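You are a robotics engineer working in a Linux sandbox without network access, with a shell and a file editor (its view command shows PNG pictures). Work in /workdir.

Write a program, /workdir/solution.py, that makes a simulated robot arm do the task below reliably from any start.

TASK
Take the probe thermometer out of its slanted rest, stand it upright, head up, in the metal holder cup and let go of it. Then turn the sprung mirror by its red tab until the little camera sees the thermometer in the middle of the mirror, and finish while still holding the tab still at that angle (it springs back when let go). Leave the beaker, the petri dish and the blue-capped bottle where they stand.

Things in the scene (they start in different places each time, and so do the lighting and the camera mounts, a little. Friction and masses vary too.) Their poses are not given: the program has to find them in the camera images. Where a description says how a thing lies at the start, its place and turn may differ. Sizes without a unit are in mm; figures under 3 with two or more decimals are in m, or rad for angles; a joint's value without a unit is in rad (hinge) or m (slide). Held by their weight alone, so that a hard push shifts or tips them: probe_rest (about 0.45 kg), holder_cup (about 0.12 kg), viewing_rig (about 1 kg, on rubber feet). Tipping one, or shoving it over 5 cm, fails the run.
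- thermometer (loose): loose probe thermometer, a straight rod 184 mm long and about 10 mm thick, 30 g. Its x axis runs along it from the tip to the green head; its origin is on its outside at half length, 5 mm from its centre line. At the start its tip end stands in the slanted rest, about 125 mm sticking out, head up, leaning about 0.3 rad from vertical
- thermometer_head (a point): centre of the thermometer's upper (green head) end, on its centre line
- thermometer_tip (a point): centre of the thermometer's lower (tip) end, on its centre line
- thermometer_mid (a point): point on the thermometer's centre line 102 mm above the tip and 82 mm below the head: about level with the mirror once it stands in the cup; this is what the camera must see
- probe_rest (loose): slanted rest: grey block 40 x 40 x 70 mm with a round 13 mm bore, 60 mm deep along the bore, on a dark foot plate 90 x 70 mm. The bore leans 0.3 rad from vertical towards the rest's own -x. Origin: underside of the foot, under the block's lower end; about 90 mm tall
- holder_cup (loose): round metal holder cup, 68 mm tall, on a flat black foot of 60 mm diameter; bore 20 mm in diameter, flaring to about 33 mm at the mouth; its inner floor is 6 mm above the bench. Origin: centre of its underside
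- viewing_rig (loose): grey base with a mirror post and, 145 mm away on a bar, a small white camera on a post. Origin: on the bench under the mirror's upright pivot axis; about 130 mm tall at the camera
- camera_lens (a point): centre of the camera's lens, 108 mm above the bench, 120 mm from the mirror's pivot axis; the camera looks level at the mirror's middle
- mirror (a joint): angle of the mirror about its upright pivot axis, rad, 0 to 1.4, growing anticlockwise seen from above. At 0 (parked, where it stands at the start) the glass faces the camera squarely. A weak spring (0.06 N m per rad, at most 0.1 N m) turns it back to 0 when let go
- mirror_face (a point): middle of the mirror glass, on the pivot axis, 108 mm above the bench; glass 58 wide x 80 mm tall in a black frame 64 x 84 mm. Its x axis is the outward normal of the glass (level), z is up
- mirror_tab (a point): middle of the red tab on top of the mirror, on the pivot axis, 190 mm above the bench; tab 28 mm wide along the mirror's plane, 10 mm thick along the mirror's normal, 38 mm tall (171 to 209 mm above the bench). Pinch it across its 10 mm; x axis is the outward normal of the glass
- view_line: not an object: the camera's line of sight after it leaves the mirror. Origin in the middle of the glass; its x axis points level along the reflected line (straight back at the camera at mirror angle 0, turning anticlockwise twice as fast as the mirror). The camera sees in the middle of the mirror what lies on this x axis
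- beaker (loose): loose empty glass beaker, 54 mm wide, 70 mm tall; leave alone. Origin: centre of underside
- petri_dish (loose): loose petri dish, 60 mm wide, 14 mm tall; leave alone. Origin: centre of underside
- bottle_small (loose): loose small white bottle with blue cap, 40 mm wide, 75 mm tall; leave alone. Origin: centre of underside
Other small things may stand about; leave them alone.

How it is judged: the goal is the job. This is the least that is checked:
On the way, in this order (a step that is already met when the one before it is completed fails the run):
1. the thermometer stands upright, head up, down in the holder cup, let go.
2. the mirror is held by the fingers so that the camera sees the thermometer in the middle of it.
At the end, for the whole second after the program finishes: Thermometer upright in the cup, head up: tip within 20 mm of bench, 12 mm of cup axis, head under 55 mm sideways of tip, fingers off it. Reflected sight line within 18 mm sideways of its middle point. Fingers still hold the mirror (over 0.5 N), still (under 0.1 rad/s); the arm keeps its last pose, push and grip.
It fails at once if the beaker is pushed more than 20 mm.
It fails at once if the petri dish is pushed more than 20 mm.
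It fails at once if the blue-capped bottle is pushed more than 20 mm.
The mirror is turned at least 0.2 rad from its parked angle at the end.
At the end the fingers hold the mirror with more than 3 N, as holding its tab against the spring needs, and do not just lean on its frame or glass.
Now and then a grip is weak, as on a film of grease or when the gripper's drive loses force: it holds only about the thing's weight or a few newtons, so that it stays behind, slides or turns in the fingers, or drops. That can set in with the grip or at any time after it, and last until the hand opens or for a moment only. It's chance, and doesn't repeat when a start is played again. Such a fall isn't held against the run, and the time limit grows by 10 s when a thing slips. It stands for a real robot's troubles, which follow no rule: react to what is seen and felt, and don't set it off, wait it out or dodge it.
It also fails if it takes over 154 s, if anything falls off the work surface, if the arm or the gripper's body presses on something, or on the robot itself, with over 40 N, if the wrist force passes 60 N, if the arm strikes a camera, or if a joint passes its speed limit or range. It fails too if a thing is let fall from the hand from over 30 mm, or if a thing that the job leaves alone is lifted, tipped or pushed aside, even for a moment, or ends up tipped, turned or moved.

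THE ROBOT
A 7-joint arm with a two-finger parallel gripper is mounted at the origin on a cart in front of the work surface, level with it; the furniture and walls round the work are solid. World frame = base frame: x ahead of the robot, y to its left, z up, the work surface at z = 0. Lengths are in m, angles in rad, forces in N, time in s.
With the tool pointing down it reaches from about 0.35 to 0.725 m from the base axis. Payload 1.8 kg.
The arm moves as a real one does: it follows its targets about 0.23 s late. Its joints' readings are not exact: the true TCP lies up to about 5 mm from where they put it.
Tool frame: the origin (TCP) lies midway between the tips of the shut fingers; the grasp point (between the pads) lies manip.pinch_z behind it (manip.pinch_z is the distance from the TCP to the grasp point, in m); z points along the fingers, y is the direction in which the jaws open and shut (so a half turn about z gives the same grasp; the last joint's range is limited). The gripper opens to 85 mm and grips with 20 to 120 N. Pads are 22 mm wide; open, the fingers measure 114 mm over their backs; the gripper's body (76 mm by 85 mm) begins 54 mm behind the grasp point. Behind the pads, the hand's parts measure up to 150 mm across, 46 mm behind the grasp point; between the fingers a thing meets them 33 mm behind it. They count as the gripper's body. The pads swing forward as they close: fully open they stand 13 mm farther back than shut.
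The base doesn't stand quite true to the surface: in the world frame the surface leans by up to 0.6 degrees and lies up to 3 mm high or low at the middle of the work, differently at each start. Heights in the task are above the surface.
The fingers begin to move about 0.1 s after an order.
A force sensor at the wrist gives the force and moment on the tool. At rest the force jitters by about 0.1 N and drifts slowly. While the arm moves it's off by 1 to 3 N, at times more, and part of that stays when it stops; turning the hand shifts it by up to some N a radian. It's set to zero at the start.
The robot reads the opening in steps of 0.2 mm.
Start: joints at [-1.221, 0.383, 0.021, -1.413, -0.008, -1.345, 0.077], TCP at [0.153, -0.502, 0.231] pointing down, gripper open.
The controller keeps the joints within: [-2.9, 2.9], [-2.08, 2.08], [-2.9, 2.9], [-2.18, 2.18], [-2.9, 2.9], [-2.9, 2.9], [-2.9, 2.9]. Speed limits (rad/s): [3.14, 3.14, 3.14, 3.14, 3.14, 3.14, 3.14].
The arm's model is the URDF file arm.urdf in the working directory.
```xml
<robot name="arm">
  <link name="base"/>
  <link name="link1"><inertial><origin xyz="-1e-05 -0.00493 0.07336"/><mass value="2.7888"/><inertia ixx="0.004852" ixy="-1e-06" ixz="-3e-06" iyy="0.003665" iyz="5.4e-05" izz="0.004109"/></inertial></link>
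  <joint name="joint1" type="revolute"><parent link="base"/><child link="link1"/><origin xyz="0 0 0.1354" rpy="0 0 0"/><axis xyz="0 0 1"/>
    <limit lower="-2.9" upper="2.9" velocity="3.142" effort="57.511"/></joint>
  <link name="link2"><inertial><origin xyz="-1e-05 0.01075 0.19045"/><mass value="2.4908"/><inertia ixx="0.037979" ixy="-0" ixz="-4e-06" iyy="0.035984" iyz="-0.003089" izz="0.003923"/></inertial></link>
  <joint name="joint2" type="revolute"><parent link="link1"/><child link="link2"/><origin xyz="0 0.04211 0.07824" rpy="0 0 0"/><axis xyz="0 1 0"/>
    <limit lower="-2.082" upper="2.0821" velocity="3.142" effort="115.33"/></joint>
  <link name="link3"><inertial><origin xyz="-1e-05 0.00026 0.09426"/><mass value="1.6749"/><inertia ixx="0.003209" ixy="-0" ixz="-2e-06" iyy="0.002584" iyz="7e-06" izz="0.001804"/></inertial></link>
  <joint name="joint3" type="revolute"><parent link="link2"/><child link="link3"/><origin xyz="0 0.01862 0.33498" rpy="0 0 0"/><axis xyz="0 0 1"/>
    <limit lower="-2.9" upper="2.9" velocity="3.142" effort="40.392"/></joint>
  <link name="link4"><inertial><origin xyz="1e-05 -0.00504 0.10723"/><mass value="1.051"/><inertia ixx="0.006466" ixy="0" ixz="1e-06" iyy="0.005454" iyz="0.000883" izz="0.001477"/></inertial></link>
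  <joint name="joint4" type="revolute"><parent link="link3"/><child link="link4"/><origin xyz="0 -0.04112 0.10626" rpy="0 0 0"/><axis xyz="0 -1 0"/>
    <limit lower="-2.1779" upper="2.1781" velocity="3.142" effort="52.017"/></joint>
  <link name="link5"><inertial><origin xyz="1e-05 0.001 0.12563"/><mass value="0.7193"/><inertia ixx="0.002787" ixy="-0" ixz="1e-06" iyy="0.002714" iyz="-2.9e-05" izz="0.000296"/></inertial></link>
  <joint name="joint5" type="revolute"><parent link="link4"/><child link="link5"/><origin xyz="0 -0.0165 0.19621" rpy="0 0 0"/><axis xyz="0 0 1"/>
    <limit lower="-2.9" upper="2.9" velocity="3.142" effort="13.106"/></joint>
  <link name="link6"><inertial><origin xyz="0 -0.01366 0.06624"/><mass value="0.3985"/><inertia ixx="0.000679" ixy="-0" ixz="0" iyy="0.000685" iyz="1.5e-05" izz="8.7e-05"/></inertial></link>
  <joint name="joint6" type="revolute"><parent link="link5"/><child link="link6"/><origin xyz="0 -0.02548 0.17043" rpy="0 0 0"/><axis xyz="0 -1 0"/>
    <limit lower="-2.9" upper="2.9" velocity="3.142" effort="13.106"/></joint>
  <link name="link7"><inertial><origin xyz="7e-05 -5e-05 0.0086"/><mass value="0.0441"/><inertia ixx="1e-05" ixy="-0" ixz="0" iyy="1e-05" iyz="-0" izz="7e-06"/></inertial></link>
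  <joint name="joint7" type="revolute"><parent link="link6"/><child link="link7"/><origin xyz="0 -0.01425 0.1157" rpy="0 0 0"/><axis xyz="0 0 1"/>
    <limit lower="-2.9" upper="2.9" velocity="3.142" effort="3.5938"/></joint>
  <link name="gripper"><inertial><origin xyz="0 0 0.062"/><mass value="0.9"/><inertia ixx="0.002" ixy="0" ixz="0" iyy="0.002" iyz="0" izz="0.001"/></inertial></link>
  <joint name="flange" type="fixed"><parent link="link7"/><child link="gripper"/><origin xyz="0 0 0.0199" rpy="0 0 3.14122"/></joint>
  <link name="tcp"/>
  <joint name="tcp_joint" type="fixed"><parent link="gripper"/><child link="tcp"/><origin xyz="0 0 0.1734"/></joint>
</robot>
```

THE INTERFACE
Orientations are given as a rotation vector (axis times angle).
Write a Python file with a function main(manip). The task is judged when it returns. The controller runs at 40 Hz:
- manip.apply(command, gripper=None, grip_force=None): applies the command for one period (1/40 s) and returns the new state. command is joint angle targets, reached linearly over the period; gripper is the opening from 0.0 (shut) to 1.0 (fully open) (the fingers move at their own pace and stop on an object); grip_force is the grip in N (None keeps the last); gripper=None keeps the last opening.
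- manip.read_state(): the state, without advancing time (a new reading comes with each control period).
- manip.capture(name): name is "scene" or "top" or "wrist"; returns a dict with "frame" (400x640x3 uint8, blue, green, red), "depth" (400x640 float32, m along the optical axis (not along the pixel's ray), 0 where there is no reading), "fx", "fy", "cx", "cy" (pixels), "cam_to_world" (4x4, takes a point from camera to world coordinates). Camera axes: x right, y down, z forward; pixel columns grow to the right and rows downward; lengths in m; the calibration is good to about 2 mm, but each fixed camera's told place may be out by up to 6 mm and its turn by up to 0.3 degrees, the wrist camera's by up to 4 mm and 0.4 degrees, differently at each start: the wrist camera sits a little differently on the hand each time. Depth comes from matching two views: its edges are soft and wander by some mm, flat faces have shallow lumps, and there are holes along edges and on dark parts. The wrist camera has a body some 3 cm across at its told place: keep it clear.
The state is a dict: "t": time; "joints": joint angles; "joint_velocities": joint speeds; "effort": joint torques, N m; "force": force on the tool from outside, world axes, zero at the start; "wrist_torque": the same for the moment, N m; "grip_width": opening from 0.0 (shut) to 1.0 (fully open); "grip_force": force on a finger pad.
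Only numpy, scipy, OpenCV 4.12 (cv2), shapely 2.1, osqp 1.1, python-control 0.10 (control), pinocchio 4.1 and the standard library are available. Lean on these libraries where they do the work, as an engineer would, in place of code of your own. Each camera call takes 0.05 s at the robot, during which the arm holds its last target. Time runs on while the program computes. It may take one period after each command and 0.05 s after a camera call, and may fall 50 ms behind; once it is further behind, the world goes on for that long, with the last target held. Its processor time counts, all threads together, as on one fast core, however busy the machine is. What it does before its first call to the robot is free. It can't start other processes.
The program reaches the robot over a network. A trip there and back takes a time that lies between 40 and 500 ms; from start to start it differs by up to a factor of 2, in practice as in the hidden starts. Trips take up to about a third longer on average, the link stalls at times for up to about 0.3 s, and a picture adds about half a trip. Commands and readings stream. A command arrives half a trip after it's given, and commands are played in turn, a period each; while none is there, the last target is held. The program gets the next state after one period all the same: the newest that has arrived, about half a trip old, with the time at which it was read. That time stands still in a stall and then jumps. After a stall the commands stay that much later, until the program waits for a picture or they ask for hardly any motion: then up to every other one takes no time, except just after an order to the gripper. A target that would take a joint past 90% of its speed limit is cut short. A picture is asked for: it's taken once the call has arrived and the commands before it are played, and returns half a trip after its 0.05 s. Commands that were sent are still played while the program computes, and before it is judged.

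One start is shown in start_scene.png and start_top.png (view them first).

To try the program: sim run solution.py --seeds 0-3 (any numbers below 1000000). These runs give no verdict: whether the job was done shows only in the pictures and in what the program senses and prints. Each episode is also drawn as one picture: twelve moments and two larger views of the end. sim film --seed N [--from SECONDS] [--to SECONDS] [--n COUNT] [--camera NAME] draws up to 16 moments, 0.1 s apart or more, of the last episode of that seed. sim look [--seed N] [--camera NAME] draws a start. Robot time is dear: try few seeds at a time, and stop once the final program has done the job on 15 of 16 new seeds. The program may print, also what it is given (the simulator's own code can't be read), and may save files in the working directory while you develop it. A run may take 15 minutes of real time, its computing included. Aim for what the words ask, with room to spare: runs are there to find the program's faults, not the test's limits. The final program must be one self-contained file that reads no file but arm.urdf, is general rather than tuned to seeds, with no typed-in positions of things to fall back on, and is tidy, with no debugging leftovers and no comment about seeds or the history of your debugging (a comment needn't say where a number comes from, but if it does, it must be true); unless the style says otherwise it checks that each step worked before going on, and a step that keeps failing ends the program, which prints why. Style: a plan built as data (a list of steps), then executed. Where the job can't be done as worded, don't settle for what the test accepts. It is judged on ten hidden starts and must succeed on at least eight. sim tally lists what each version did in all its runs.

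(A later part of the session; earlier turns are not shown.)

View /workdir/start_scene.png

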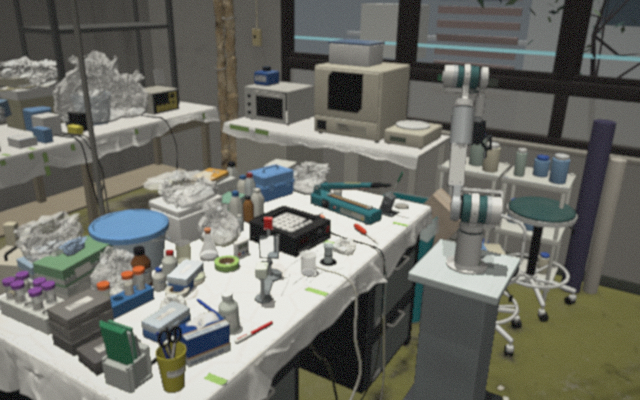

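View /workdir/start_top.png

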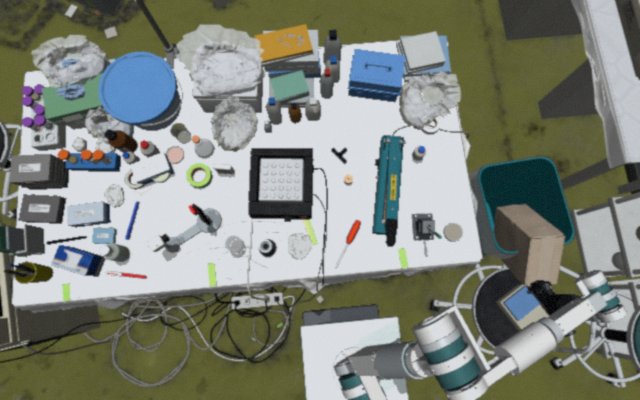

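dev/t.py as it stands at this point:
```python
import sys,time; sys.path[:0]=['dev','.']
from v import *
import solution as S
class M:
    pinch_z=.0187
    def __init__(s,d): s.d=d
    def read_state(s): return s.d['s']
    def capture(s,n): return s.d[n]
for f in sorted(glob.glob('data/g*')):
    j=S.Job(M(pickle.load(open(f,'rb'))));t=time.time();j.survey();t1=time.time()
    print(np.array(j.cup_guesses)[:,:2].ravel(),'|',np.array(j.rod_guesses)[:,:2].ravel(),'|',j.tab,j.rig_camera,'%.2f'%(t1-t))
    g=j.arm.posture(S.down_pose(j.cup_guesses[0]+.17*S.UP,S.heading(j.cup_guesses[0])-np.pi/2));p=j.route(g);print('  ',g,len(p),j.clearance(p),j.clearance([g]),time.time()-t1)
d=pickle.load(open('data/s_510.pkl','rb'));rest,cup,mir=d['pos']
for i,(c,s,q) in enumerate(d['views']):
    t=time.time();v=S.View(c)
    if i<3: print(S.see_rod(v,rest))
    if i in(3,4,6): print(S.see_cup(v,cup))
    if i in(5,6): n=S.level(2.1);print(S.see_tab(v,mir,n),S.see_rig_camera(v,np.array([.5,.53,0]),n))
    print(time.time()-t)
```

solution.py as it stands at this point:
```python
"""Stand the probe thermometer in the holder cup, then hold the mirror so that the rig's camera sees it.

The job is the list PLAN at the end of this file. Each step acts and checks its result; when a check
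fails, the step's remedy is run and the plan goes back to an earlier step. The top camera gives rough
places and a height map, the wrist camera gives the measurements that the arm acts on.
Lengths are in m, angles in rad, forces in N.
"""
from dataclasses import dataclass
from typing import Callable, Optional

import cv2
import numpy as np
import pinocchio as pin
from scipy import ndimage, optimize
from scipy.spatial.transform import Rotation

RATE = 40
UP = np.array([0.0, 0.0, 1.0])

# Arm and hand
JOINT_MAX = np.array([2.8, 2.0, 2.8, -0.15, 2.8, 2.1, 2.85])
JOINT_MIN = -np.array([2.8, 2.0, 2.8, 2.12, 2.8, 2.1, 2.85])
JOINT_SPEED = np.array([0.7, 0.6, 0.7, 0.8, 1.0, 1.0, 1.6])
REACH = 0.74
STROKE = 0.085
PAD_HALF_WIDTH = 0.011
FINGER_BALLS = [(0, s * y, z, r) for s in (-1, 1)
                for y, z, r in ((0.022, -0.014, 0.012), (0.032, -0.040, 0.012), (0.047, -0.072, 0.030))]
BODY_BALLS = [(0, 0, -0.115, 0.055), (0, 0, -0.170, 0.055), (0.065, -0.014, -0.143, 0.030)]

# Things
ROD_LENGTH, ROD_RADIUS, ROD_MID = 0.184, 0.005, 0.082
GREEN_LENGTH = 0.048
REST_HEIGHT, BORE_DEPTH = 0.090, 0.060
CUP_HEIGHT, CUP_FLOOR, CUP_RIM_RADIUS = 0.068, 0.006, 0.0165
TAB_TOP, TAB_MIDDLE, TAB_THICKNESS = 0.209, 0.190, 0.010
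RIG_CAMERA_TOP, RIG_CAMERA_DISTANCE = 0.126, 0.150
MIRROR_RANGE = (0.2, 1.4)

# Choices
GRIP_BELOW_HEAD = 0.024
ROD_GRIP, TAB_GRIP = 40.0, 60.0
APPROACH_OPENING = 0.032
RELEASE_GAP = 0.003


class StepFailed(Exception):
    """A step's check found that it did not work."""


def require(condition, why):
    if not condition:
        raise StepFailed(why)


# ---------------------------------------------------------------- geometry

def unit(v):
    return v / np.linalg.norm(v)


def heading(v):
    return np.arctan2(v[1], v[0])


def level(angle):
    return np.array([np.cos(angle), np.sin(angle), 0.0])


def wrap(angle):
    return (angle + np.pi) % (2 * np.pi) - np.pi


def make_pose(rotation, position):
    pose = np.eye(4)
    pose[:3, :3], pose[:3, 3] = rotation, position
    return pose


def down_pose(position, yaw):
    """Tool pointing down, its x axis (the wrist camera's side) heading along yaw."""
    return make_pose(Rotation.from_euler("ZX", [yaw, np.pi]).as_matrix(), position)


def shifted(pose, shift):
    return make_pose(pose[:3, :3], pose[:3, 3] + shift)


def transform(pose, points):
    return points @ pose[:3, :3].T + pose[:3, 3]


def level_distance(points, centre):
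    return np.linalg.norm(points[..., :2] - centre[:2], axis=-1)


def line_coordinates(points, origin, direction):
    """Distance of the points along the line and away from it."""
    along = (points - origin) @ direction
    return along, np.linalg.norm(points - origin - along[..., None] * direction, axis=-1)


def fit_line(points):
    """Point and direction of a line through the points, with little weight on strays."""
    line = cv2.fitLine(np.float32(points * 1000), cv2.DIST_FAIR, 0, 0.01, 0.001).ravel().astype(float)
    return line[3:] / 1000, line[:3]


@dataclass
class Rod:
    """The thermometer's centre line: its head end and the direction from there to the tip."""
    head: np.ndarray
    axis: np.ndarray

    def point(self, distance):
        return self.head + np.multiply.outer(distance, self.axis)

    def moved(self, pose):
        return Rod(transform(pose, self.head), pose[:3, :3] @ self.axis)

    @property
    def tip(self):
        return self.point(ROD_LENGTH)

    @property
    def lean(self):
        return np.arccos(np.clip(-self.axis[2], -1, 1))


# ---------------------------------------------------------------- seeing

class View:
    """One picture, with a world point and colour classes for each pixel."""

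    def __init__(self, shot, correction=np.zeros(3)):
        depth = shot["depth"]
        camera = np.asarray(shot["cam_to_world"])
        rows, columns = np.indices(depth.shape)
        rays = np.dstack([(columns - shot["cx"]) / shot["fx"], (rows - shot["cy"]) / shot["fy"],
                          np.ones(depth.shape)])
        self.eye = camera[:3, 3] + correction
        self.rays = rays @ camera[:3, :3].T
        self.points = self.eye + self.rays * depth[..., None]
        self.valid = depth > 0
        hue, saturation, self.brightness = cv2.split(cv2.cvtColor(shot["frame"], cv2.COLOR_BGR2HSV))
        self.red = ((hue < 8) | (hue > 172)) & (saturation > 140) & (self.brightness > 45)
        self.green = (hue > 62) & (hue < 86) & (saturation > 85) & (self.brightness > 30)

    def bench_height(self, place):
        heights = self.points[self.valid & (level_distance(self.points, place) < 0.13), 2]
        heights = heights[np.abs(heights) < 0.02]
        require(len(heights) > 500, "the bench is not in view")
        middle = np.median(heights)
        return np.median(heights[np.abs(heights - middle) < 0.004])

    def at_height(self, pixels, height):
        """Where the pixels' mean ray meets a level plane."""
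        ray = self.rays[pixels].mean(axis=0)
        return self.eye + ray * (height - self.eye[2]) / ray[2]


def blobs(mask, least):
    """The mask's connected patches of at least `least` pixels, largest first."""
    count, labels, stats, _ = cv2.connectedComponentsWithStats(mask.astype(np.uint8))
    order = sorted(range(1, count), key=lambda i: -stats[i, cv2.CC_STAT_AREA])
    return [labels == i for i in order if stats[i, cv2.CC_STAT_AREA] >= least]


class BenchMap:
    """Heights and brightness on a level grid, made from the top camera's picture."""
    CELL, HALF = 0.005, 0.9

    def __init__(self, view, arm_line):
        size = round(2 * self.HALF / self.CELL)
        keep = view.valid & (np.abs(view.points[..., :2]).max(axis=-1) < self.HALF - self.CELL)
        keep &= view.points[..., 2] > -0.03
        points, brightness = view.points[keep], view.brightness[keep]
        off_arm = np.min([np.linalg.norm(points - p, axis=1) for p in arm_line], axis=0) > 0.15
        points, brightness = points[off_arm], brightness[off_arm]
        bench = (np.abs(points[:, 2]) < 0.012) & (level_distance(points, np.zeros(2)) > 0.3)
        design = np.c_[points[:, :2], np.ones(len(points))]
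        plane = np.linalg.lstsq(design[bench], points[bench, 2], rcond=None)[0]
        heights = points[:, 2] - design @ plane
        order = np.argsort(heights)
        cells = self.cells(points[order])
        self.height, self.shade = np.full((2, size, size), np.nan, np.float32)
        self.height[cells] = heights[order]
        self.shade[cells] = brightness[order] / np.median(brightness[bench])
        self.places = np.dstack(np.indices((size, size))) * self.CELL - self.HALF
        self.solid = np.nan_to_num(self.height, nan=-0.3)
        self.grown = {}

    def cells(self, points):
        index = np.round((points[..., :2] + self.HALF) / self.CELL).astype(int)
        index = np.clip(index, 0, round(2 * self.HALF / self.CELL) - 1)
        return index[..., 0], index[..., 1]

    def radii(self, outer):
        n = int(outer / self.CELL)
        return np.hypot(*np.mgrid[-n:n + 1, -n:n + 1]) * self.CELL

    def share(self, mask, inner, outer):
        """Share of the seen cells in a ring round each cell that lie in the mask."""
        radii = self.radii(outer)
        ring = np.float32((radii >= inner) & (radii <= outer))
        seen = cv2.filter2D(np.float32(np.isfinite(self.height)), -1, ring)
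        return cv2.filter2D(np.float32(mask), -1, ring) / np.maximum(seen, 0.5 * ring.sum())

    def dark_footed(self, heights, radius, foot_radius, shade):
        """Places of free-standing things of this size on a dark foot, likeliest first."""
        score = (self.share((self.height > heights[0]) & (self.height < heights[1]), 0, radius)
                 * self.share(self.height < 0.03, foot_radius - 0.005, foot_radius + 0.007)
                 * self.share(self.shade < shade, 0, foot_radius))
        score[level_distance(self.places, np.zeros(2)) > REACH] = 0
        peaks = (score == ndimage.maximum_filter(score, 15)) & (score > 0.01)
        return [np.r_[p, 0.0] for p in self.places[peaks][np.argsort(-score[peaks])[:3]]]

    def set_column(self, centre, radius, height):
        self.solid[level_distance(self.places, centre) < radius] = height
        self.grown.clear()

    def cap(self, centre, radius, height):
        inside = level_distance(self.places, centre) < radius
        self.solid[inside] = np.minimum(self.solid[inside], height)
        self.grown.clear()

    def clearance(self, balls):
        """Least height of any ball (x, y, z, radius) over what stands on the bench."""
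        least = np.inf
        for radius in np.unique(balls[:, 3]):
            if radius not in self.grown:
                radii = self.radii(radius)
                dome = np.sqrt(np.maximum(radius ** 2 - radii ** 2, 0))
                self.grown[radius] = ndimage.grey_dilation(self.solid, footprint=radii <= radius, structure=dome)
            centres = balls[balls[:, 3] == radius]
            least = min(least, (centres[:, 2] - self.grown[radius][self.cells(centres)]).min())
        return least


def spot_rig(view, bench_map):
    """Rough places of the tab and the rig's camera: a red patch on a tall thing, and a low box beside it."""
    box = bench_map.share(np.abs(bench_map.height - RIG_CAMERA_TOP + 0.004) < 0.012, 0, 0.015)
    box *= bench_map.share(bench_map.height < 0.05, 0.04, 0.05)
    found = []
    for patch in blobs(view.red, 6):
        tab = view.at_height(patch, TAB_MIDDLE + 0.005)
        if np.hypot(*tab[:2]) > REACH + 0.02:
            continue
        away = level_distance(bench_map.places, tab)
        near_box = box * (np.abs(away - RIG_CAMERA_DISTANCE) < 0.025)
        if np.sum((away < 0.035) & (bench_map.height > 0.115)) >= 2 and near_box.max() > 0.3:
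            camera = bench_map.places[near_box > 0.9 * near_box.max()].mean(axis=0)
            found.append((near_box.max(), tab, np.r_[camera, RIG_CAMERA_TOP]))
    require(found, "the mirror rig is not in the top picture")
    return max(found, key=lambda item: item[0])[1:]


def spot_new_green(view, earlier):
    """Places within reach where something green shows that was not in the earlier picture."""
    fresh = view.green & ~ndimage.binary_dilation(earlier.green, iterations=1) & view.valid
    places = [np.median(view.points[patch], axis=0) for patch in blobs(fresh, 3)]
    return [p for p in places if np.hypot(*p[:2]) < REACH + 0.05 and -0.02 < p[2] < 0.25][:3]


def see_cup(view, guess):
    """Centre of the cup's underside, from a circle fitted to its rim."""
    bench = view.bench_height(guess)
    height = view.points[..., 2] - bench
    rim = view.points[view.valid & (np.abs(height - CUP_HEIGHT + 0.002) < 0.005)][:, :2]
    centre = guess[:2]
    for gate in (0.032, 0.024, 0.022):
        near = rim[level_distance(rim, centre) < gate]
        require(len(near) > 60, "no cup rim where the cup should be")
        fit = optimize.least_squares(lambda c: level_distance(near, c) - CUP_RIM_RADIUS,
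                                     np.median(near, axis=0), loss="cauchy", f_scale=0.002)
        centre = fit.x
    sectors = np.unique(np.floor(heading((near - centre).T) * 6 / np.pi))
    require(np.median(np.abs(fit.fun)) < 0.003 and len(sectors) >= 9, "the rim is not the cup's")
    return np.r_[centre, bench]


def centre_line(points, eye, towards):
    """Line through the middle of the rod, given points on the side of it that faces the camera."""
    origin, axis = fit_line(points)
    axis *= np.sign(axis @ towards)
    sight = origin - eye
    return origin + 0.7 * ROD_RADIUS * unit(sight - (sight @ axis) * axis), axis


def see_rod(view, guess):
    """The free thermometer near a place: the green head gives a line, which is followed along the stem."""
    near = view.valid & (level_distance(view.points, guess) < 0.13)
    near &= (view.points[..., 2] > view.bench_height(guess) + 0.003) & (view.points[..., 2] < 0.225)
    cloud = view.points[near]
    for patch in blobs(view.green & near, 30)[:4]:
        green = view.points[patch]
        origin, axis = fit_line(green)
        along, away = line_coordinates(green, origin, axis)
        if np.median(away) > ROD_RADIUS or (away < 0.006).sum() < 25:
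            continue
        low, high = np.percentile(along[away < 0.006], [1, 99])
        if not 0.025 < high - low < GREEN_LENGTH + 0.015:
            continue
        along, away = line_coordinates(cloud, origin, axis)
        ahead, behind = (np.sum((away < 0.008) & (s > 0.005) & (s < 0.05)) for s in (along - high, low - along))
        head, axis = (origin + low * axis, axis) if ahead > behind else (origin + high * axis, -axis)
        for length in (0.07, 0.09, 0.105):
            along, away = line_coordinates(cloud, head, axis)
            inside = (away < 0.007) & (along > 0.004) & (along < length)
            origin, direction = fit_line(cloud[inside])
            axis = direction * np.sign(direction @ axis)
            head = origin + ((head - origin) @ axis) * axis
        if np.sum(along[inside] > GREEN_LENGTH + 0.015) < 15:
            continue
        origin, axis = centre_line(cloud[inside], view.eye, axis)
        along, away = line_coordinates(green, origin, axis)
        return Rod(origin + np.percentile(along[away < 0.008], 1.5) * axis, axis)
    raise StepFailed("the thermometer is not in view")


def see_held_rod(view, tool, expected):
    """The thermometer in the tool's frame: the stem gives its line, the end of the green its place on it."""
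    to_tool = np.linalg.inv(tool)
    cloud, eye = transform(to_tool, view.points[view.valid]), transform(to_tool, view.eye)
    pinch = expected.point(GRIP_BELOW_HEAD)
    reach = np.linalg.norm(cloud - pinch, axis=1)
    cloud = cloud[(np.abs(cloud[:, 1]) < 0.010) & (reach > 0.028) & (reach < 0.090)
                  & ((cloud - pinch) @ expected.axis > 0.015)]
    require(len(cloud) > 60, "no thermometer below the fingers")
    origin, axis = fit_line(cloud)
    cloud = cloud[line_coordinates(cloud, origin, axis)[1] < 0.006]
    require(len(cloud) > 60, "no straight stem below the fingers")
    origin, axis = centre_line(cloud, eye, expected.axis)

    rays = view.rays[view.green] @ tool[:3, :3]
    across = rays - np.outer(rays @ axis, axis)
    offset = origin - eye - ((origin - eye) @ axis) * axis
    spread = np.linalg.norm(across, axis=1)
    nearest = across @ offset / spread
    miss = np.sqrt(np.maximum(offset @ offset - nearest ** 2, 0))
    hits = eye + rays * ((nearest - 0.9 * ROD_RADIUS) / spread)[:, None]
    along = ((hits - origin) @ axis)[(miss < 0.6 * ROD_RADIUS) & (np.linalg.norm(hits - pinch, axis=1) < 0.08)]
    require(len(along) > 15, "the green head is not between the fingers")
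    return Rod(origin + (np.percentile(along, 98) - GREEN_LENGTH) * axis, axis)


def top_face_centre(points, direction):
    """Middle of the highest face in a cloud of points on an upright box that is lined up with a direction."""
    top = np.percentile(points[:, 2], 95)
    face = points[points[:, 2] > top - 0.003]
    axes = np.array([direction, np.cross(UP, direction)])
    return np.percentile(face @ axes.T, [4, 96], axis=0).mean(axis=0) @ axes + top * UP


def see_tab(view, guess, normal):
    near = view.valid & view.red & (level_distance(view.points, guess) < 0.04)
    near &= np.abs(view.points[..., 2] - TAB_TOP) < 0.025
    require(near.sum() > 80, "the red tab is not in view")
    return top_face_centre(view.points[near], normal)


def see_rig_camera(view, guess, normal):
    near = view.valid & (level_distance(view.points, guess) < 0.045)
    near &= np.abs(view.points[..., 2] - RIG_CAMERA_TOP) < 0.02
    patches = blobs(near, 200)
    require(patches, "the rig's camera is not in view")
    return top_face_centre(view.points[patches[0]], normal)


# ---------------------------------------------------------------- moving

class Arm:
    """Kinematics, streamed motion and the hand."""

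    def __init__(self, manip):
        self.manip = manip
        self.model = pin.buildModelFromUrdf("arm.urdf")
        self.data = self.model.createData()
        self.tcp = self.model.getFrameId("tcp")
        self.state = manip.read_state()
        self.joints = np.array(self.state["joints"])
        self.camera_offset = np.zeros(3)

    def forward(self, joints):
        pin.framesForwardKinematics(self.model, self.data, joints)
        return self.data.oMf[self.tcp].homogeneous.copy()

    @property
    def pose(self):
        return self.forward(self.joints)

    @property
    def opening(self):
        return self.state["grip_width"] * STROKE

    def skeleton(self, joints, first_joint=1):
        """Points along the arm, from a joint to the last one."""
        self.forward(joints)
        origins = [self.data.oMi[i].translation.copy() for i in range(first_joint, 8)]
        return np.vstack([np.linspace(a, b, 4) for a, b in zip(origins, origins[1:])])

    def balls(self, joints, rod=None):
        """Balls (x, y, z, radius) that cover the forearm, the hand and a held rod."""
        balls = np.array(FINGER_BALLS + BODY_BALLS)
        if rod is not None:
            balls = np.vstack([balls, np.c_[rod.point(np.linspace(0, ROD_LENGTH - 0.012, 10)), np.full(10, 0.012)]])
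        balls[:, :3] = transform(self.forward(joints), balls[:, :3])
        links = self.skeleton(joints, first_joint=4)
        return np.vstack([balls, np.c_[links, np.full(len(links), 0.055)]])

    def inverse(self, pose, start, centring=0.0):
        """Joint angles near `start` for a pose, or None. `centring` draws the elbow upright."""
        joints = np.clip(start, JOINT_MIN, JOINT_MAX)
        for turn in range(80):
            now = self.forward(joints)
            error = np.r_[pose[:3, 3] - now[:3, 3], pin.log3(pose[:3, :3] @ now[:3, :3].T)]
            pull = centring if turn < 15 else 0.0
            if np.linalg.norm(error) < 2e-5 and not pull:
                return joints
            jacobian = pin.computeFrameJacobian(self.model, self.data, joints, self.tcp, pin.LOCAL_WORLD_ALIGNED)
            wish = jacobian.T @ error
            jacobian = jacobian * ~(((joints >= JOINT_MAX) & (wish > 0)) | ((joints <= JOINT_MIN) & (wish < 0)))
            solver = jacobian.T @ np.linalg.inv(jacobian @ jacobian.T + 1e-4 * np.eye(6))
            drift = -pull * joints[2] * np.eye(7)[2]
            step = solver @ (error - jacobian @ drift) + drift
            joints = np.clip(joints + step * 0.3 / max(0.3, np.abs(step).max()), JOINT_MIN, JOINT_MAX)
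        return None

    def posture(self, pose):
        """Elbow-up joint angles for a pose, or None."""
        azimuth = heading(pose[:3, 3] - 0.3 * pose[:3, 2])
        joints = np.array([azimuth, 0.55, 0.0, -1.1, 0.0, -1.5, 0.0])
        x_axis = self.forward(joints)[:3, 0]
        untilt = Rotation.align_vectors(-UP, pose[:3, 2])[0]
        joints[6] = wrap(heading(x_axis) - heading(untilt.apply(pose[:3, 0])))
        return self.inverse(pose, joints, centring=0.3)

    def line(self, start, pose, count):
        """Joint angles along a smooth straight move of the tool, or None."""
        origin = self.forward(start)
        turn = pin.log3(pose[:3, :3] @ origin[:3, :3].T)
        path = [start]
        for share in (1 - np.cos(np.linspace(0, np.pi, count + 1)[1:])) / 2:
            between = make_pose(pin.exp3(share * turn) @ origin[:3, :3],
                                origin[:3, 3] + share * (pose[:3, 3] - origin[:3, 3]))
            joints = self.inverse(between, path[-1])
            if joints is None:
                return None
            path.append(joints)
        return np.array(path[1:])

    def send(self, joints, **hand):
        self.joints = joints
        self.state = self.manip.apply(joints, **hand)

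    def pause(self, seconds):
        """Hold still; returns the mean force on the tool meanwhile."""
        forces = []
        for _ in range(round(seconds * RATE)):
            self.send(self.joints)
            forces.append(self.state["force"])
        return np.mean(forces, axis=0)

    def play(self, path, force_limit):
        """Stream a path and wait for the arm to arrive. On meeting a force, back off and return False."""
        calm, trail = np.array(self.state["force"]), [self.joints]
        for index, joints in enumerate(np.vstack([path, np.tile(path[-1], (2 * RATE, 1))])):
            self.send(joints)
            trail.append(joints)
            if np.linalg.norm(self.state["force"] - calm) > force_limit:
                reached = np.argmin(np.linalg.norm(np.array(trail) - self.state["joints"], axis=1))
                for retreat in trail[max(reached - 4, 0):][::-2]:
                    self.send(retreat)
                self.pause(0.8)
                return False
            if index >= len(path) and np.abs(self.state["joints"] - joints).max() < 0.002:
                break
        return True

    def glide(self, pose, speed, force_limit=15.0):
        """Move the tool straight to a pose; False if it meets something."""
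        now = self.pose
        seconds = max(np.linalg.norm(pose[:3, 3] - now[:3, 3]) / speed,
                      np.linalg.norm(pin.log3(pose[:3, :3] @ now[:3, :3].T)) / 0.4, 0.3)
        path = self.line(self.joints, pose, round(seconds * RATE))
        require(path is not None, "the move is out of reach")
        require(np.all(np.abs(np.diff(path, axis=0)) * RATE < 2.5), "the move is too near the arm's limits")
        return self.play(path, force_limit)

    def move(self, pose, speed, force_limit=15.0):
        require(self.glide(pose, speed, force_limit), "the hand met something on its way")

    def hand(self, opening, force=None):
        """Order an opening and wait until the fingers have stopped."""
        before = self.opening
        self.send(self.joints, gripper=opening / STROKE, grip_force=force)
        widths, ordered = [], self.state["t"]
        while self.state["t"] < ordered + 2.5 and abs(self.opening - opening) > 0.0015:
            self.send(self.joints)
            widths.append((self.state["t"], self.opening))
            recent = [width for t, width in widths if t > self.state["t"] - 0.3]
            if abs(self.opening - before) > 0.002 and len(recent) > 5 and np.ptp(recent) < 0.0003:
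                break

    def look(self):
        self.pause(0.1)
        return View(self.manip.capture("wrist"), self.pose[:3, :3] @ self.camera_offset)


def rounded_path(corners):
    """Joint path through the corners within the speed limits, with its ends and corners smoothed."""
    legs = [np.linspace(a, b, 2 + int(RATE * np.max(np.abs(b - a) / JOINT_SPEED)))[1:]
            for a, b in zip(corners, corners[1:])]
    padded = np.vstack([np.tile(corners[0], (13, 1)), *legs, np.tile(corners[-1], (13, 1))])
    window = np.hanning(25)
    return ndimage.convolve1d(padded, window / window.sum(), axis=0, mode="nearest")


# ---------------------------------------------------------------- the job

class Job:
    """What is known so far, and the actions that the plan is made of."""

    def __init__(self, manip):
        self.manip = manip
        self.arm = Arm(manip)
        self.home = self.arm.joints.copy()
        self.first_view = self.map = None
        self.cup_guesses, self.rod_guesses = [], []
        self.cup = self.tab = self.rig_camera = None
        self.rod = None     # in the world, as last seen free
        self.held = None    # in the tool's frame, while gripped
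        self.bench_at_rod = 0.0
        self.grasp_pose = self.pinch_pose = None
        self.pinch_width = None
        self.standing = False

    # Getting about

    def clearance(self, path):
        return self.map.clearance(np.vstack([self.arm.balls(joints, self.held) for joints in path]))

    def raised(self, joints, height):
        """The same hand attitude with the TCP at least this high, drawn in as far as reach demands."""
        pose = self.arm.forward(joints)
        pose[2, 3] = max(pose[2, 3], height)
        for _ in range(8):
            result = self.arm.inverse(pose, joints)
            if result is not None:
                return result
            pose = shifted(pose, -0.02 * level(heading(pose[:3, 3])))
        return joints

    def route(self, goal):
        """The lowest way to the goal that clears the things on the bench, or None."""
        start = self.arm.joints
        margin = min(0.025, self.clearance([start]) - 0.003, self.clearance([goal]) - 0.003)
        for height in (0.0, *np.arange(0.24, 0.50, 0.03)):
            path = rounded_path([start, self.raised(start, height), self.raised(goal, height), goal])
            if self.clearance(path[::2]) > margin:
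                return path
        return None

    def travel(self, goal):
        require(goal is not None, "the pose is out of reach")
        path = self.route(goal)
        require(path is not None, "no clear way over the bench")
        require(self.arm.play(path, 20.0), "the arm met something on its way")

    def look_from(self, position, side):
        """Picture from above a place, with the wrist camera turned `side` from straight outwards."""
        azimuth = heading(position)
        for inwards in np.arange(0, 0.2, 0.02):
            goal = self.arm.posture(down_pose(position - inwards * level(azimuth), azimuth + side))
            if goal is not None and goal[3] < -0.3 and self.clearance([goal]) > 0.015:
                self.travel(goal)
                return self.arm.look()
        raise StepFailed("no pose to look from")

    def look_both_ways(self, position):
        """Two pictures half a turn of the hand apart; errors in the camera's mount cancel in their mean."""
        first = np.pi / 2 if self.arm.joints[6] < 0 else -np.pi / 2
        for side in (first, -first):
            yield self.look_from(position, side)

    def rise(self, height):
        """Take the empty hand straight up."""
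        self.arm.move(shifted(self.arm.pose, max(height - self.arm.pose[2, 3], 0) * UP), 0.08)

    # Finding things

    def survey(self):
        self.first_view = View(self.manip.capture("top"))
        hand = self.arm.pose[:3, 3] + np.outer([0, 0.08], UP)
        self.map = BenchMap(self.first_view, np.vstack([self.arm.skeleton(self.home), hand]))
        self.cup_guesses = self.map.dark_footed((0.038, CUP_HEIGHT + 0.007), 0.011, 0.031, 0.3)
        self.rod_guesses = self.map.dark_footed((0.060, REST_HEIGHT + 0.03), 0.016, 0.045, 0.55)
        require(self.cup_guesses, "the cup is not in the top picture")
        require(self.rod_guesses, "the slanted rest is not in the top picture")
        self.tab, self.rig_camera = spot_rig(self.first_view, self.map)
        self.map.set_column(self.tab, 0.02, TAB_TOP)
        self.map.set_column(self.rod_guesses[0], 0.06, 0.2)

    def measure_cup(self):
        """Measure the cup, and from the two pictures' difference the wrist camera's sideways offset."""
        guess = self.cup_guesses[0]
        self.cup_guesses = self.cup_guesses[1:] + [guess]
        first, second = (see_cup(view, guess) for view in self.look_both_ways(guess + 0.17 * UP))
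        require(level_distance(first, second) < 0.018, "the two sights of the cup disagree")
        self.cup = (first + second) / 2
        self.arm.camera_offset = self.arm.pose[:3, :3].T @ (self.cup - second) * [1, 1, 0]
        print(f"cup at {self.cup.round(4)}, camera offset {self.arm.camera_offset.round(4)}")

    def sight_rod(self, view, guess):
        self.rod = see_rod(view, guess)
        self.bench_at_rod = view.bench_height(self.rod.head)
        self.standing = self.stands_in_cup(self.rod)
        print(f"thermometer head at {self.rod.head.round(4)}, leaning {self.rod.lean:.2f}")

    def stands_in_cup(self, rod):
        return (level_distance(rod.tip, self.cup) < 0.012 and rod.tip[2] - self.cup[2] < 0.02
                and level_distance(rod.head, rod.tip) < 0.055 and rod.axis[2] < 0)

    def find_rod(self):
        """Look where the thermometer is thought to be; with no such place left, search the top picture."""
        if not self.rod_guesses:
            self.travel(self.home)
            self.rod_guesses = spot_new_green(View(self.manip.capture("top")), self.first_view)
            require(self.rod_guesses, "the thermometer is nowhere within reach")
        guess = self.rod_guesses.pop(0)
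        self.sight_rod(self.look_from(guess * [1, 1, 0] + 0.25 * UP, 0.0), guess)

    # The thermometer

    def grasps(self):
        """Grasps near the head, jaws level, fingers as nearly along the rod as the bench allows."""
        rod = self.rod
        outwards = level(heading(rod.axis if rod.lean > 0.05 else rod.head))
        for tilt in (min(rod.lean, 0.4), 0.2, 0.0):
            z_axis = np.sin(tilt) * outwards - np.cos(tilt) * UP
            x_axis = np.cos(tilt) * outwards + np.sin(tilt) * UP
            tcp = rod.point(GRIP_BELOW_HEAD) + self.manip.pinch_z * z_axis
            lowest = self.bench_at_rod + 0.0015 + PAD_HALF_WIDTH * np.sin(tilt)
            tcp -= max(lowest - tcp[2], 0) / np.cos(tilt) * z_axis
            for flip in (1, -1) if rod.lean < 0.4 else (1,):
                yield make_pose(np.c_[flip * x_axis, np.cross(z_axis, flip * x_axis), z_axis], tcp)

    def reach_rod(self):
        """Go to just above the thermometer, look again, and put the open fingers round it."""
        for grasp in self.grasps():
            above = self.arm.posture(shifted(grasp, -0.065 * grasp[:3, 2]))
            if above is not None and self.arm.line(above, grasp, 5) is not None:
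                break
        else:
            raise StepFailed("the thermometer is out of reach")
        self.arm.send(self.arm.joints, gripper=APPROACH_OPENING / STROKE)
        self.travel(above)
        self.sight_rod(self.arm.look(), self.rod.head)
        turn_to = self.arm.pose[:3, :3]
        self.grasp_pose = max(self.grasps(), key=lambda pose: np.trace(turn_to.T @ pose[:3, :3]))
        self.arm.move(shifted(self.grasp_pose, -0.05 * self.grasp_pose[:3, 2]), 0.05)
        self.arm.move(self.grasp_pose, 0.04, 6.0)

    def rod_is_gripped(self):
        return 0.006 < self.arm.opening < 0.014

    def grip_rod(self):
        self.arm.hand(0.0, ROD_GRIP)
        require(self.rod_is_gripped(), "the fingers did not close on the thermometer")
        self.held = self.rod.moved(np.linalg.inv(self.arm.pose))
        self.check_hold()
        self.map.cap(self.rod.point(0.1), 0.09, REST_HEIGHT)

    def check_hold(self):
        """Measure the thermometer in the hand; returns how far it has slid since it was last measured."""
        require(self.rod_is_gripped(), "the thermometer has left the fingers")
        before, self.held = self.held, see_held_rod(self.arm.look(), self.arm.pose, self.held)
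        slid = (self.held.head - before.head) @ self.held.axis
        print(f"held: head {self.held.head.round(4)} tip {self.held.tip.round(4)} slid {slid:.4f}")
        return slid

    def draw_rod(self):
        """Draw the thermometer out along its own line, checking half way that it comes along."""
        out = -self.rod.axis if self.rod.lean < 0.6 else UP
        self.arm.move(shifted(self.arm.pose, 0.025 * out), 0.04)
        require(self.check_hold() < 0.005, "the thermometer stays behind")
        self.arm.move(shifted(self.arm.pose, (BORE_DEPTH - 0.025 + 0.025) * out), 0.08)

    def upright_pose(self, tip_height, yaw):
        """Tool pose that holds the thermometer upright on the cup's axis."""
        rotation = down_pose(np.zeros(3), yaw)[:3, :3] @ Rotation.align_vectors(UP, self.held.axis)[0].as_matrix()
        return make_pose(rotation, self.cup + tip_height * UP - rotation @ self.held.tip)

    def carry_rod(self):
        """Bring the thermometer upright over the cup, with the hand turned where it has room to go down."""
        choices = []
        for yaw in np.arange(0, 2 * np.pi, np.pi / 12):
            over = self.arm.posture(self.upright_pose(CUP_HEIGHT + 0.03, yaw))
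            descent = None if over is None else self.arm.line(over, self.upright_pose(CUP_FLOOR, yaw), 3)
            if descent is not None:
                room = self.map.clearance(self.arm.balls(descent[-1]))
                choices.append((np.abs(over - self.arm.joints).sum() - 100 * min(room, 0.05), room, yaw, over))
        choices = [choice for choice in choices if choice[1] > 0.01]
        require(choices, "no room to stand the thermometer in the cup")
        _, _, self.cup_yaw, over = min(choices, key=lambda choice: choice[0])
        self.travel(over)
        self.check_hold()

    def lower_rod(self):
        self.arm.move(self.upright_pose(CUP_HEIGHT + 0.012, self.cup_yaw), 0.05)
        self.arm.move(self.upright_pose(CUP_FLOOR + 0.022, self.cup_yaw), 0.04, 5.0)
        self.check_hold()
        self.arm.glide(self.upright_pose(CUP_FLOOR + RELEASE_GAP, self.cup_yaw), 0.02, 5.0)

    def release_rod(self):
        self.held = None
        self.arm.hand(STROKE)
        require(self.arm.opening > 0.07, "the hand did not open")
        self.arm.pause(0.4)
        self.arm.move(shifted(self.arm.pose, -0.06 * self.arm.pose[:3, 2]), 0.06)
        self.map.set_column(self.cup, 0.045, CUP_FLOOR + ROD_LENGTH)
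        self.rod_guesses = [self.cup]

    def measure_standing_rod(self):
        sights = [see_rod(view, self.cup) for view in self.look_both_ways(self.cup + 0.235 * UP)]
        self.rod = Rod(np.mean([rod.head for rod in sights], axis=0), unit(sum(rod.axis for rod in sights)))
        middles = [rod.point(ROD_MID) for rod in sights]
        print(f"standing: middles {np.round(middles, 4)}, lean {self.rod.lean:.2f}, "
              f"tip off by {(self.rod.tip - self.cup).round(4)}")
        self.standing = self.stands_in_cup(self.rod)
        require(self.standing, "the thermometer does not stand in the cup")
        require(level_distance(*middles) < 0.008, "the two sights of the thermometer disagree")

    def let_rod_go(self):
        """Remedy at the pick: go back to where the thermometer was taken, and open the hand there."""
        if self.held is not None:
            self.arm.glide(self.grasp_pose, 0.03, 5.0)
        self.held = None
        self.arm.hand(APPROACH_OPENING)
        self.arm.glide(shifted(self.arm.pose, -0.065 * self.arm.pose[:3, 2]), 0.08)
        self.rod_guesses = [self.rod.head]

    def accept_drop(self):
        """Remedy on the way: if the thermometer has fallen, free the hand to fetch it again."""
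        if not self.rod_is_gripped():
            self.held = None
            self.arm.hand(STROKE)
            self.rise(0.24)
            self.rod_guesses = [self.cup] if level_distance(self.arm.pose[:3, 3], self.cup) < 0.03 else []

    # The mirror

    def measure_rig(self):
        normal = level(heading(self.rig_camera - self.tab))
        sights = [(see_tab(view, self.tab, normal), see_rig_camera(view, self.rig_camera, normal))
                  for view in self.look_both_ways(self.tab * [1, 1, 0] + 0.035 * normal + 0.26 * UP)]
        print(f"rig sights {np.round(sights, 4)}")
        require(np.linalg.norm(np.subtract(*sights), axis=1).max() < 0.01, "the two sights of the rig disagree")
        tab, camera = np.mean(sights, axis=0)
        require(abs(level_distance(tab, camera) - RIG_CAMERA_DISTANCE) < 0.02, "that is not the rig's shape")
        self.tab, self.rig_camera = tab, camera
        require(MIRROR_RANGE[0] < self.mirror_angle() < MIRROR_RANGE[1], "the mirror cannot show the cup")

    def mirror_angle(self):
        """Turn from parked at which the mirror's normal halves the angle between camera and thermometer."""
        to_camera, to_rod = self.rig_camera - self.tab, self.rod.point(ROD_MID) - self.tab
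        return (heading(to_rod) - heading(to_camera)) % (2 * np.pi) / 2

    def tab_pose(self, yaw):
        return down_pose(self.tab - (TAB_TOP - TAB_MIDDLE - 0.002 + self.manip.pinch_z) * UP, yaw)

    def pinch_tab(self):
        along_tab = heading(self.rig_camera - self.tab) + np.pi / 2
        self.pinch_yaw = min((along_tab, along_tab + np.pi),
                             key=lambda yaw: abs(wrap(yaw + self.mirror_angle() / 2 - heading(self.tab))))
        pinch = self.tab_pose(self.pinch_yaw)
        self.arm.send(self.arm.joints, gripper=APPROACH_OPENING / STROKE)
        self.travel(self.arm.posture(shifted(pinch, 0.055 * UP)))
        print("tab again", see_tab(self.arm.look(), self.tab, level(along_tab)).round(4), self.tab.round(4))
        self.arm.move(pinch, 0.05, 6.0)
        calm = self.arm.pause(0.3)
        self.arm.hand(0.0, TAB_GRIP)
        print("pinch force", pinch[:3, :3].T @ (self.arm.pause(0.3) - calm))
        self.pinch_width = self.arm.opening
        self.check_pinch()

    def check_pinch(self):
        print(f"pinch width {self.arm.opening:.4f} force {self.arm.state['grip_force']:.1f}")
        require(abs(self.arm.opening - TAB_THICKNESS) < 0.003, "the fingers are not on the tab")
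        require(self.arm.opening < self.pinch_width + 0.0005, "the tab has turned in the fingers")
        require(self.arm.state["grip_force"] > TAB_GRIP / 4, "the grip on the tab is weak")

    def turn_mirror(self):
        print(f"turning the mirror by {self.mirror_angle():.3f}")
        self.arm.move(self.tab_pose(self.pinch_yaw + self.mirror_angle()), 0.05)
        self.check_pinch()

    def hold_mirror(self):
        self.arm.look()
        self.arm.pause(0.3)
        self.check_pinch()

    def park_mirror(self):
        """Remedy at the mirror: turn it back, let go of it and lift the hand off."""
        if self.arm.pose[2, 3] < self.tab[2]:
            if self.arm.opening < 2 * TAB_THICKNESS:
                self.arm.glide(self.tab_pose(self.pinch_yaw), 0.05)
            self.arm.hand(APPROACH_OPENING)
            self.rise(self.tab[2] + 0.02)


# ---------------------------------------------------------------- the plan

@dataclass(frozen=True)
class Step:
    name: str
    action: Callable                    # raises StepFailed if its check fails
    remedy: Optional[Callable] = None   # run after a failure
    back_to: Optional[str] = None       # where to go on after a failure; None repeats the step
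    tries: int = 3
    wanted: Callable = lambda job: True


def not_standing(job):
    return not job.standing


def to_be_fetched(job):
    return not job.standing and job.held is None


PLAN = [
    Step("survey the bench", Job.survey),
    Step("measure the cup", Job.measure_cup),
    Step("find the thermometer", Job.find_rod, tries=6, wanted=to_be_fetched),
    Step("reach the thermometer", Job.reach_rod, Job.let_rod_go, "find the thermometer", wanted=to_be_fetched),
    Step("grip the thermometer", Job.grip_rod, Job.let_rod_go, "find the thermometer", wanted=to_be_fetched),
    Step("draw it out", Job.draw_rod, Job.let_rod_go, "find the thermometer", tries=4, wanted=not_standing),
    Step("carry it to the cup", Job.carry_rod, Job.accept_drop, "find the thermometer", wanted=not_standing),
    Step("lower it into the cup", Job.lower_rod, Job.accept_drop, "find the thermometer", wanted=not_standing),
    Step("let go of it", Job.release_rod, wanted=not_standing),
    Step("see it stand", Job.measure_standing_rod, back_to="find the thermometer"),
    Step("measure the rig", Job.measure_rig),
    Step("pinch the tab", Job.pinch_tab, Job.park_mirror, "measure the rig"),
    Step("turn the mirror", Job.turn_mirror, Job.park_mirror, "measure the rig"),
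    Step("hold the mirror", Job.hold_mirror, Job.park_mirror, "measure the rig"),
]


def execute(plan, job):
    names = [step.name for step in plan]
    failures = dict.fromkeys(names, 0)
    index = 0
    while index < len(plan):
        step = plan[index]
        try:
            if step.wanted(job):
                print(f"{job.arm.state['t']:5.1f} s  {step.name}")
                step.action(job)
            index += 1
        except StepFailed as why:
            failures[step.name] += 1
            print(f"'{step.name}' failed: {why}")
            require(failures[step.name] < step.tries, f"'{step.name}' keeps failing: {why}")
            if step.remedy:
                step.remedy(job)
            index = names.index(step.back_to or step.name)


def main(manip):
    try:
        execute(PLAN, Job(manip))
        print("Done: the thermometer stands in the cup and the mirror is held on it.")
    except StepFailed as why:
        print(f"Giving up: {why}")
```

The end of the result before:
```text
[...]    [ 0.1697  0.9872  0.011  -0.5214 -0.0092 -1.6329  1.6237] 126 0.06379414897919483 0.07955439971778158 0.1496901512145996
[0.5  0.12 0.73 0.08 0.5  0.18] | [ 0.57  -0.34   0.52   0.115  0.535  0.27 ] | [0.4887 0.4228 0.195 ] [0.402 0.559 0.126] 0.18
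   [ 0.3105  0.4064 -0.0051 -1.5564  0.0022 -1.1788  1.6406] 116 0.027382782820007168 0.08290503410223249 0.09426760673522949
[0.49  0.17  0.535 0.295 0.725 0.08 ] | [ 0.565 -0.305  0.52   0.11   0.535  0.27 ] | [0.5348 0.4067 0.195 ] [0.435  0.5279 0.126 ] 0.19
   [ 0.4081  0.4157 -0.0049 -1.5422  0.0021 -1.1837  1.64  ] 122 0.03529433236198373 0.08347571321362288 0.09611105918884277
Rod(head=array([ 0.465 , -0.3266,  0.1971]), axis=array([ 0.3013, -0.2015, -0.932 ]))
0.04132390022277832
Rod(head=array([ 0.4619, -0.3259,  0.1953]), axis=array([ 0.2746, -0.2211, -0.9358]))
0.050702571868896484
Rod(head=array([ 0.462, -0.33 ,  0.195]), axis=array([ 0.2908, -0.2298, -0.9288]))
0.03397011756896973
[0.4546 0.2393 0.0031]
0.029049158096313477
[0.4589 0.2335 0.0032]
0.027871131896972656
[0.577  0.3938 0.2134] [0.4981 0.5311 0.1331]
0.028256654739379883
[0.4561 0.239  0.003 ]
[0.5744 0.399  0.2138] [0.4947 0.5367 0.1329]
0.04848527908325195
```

```bash
cd /workdir; python3 - <<'E'
s=open('solution.py').read()
s=s.replace("""                 * self.share(self.height < 0.03, foot_radius - 0.005, foot_radius + 0.007)
""","""                 * self.share(self.height < 0.03, foot_radius - 0.005, foot_radius + 0.007) ** 3
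                 * self.share(self.height < heights[1], 0, foot_radius - 0.005) ** 6
""").replace("(score > 0.01)","(score > 0.005)")
s=s.replace("        return [np.r_[p, 0.0] for p in self.places[peaks]","        print(np.sort(score[peaks])[::-1][:3])\n        return [np.r_[p, 0.0] for p in self.places[peaks]")
open('solution.py','w').write(s)
E
OMP_NUM_THREADS=1 python3 dev/t.py | head -24
```

```text
[0.0913 0.0197 0.0197]
[0.5588 0.1277 0.1045]
[0.415 0.19  0.735 0.08  0.525 0.45 ] | [ 0.63  -0.295  0.505  0.115  0.54   0.295] | [0.5209 0.4242 0.195 ] [0.415  0.5486 0.126 ] 0.27
   [ 0.5158  0.2864 -0.0077 -1.73    0.0024 -1.1252  1.6492] 136 0.06724864452134915 0.11366164256909689 0.0995187759399414
[0.0917 0.0917 0.0917]
[0.567  0.1304 0.1088]
[0.405 0.25  0.405 0.255 0.41  0.25 ] | [ 0.465 -0.325  0.51   0.1    0.53   0.275] | [0.5298 0.4159 0.195 ] [0.4308 0.5371 0.126 ] 0.23
   [ 0.6353  0.3268 -0.0068 -1.6734  0.0024 -1.1414  1.646 ] 141 0.042693986975169296 0.11694675637976859 0.09992861747741699
[0.1715 0.039  0.0154]
[0.6305 0.1336 0.1268]
[0.465 0.235 0.735 0.075 0.495 0.175] | [ 0.515 -0.365  0.535  0.285  0.725  0.095] | [0.5861 0.3957 0.195 ] [0.5055 0.5282 0.126 ] 0.22
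   [ 0.5417  0.4207 -0.0048 -1.5346  0.0021 -1.1863  1.6397] 129 0.03244997974924632 0.12151962646791523 0.09510135650634766
[0.1765 0.0111 0.009 ]
[0.4934 0.1075 0.107 ]
[ 0.385  0.285  0.44  -0.115  0.485  0.405] | [ 0.525 -0.36   0.515  0.105  0.535  0.27 ] | [0.5036 0.4063 0.195 ] [0.4386 0.5538 0.126 ] 0.23
   [ 0.7189  0.3332 -0.0067 -1.6643  0.0024 -1.1441  1.6455] 139 0.029076814361716524 0.11693552120663012 0.09585094451904297
[0.0577 0.0577 0.0185]
[0.4623 0.1222 0.1082]
[0.39  0.325 0.395 0.325 0.73  0.07 ] | [ 0.57  -0.34   0.515  0.11   0.715  0.08 ] | [0.4887 0.4228 0.195 ] [0.402 0.559 0.126] 0.24
   [ 0.7709  0.3927 -0.0054 -1.577   0.0023 -1.1719  1.6414] 142 0.035633944454383254 0.11795671573799729 0.12908124923706055
[0.1709 0.0146 0.0119]
[0.4083 0.1246 0.1242]
[0.355 0.23  0.485 0.175 0.73  0.07 ] | [ 0.565 -0.305  0.53   0.28   0.51   0.105] | [0.5348 0.4067 0.195 ] [0.435  0.5279 0.126 ] 0.25
   [ 0.6693  0.2169 -0.0092 -1.8227  0.0022 -1.102   1.6556] 144 0.06775169746850929 0.11293979553899139 0.10599684715270996
```

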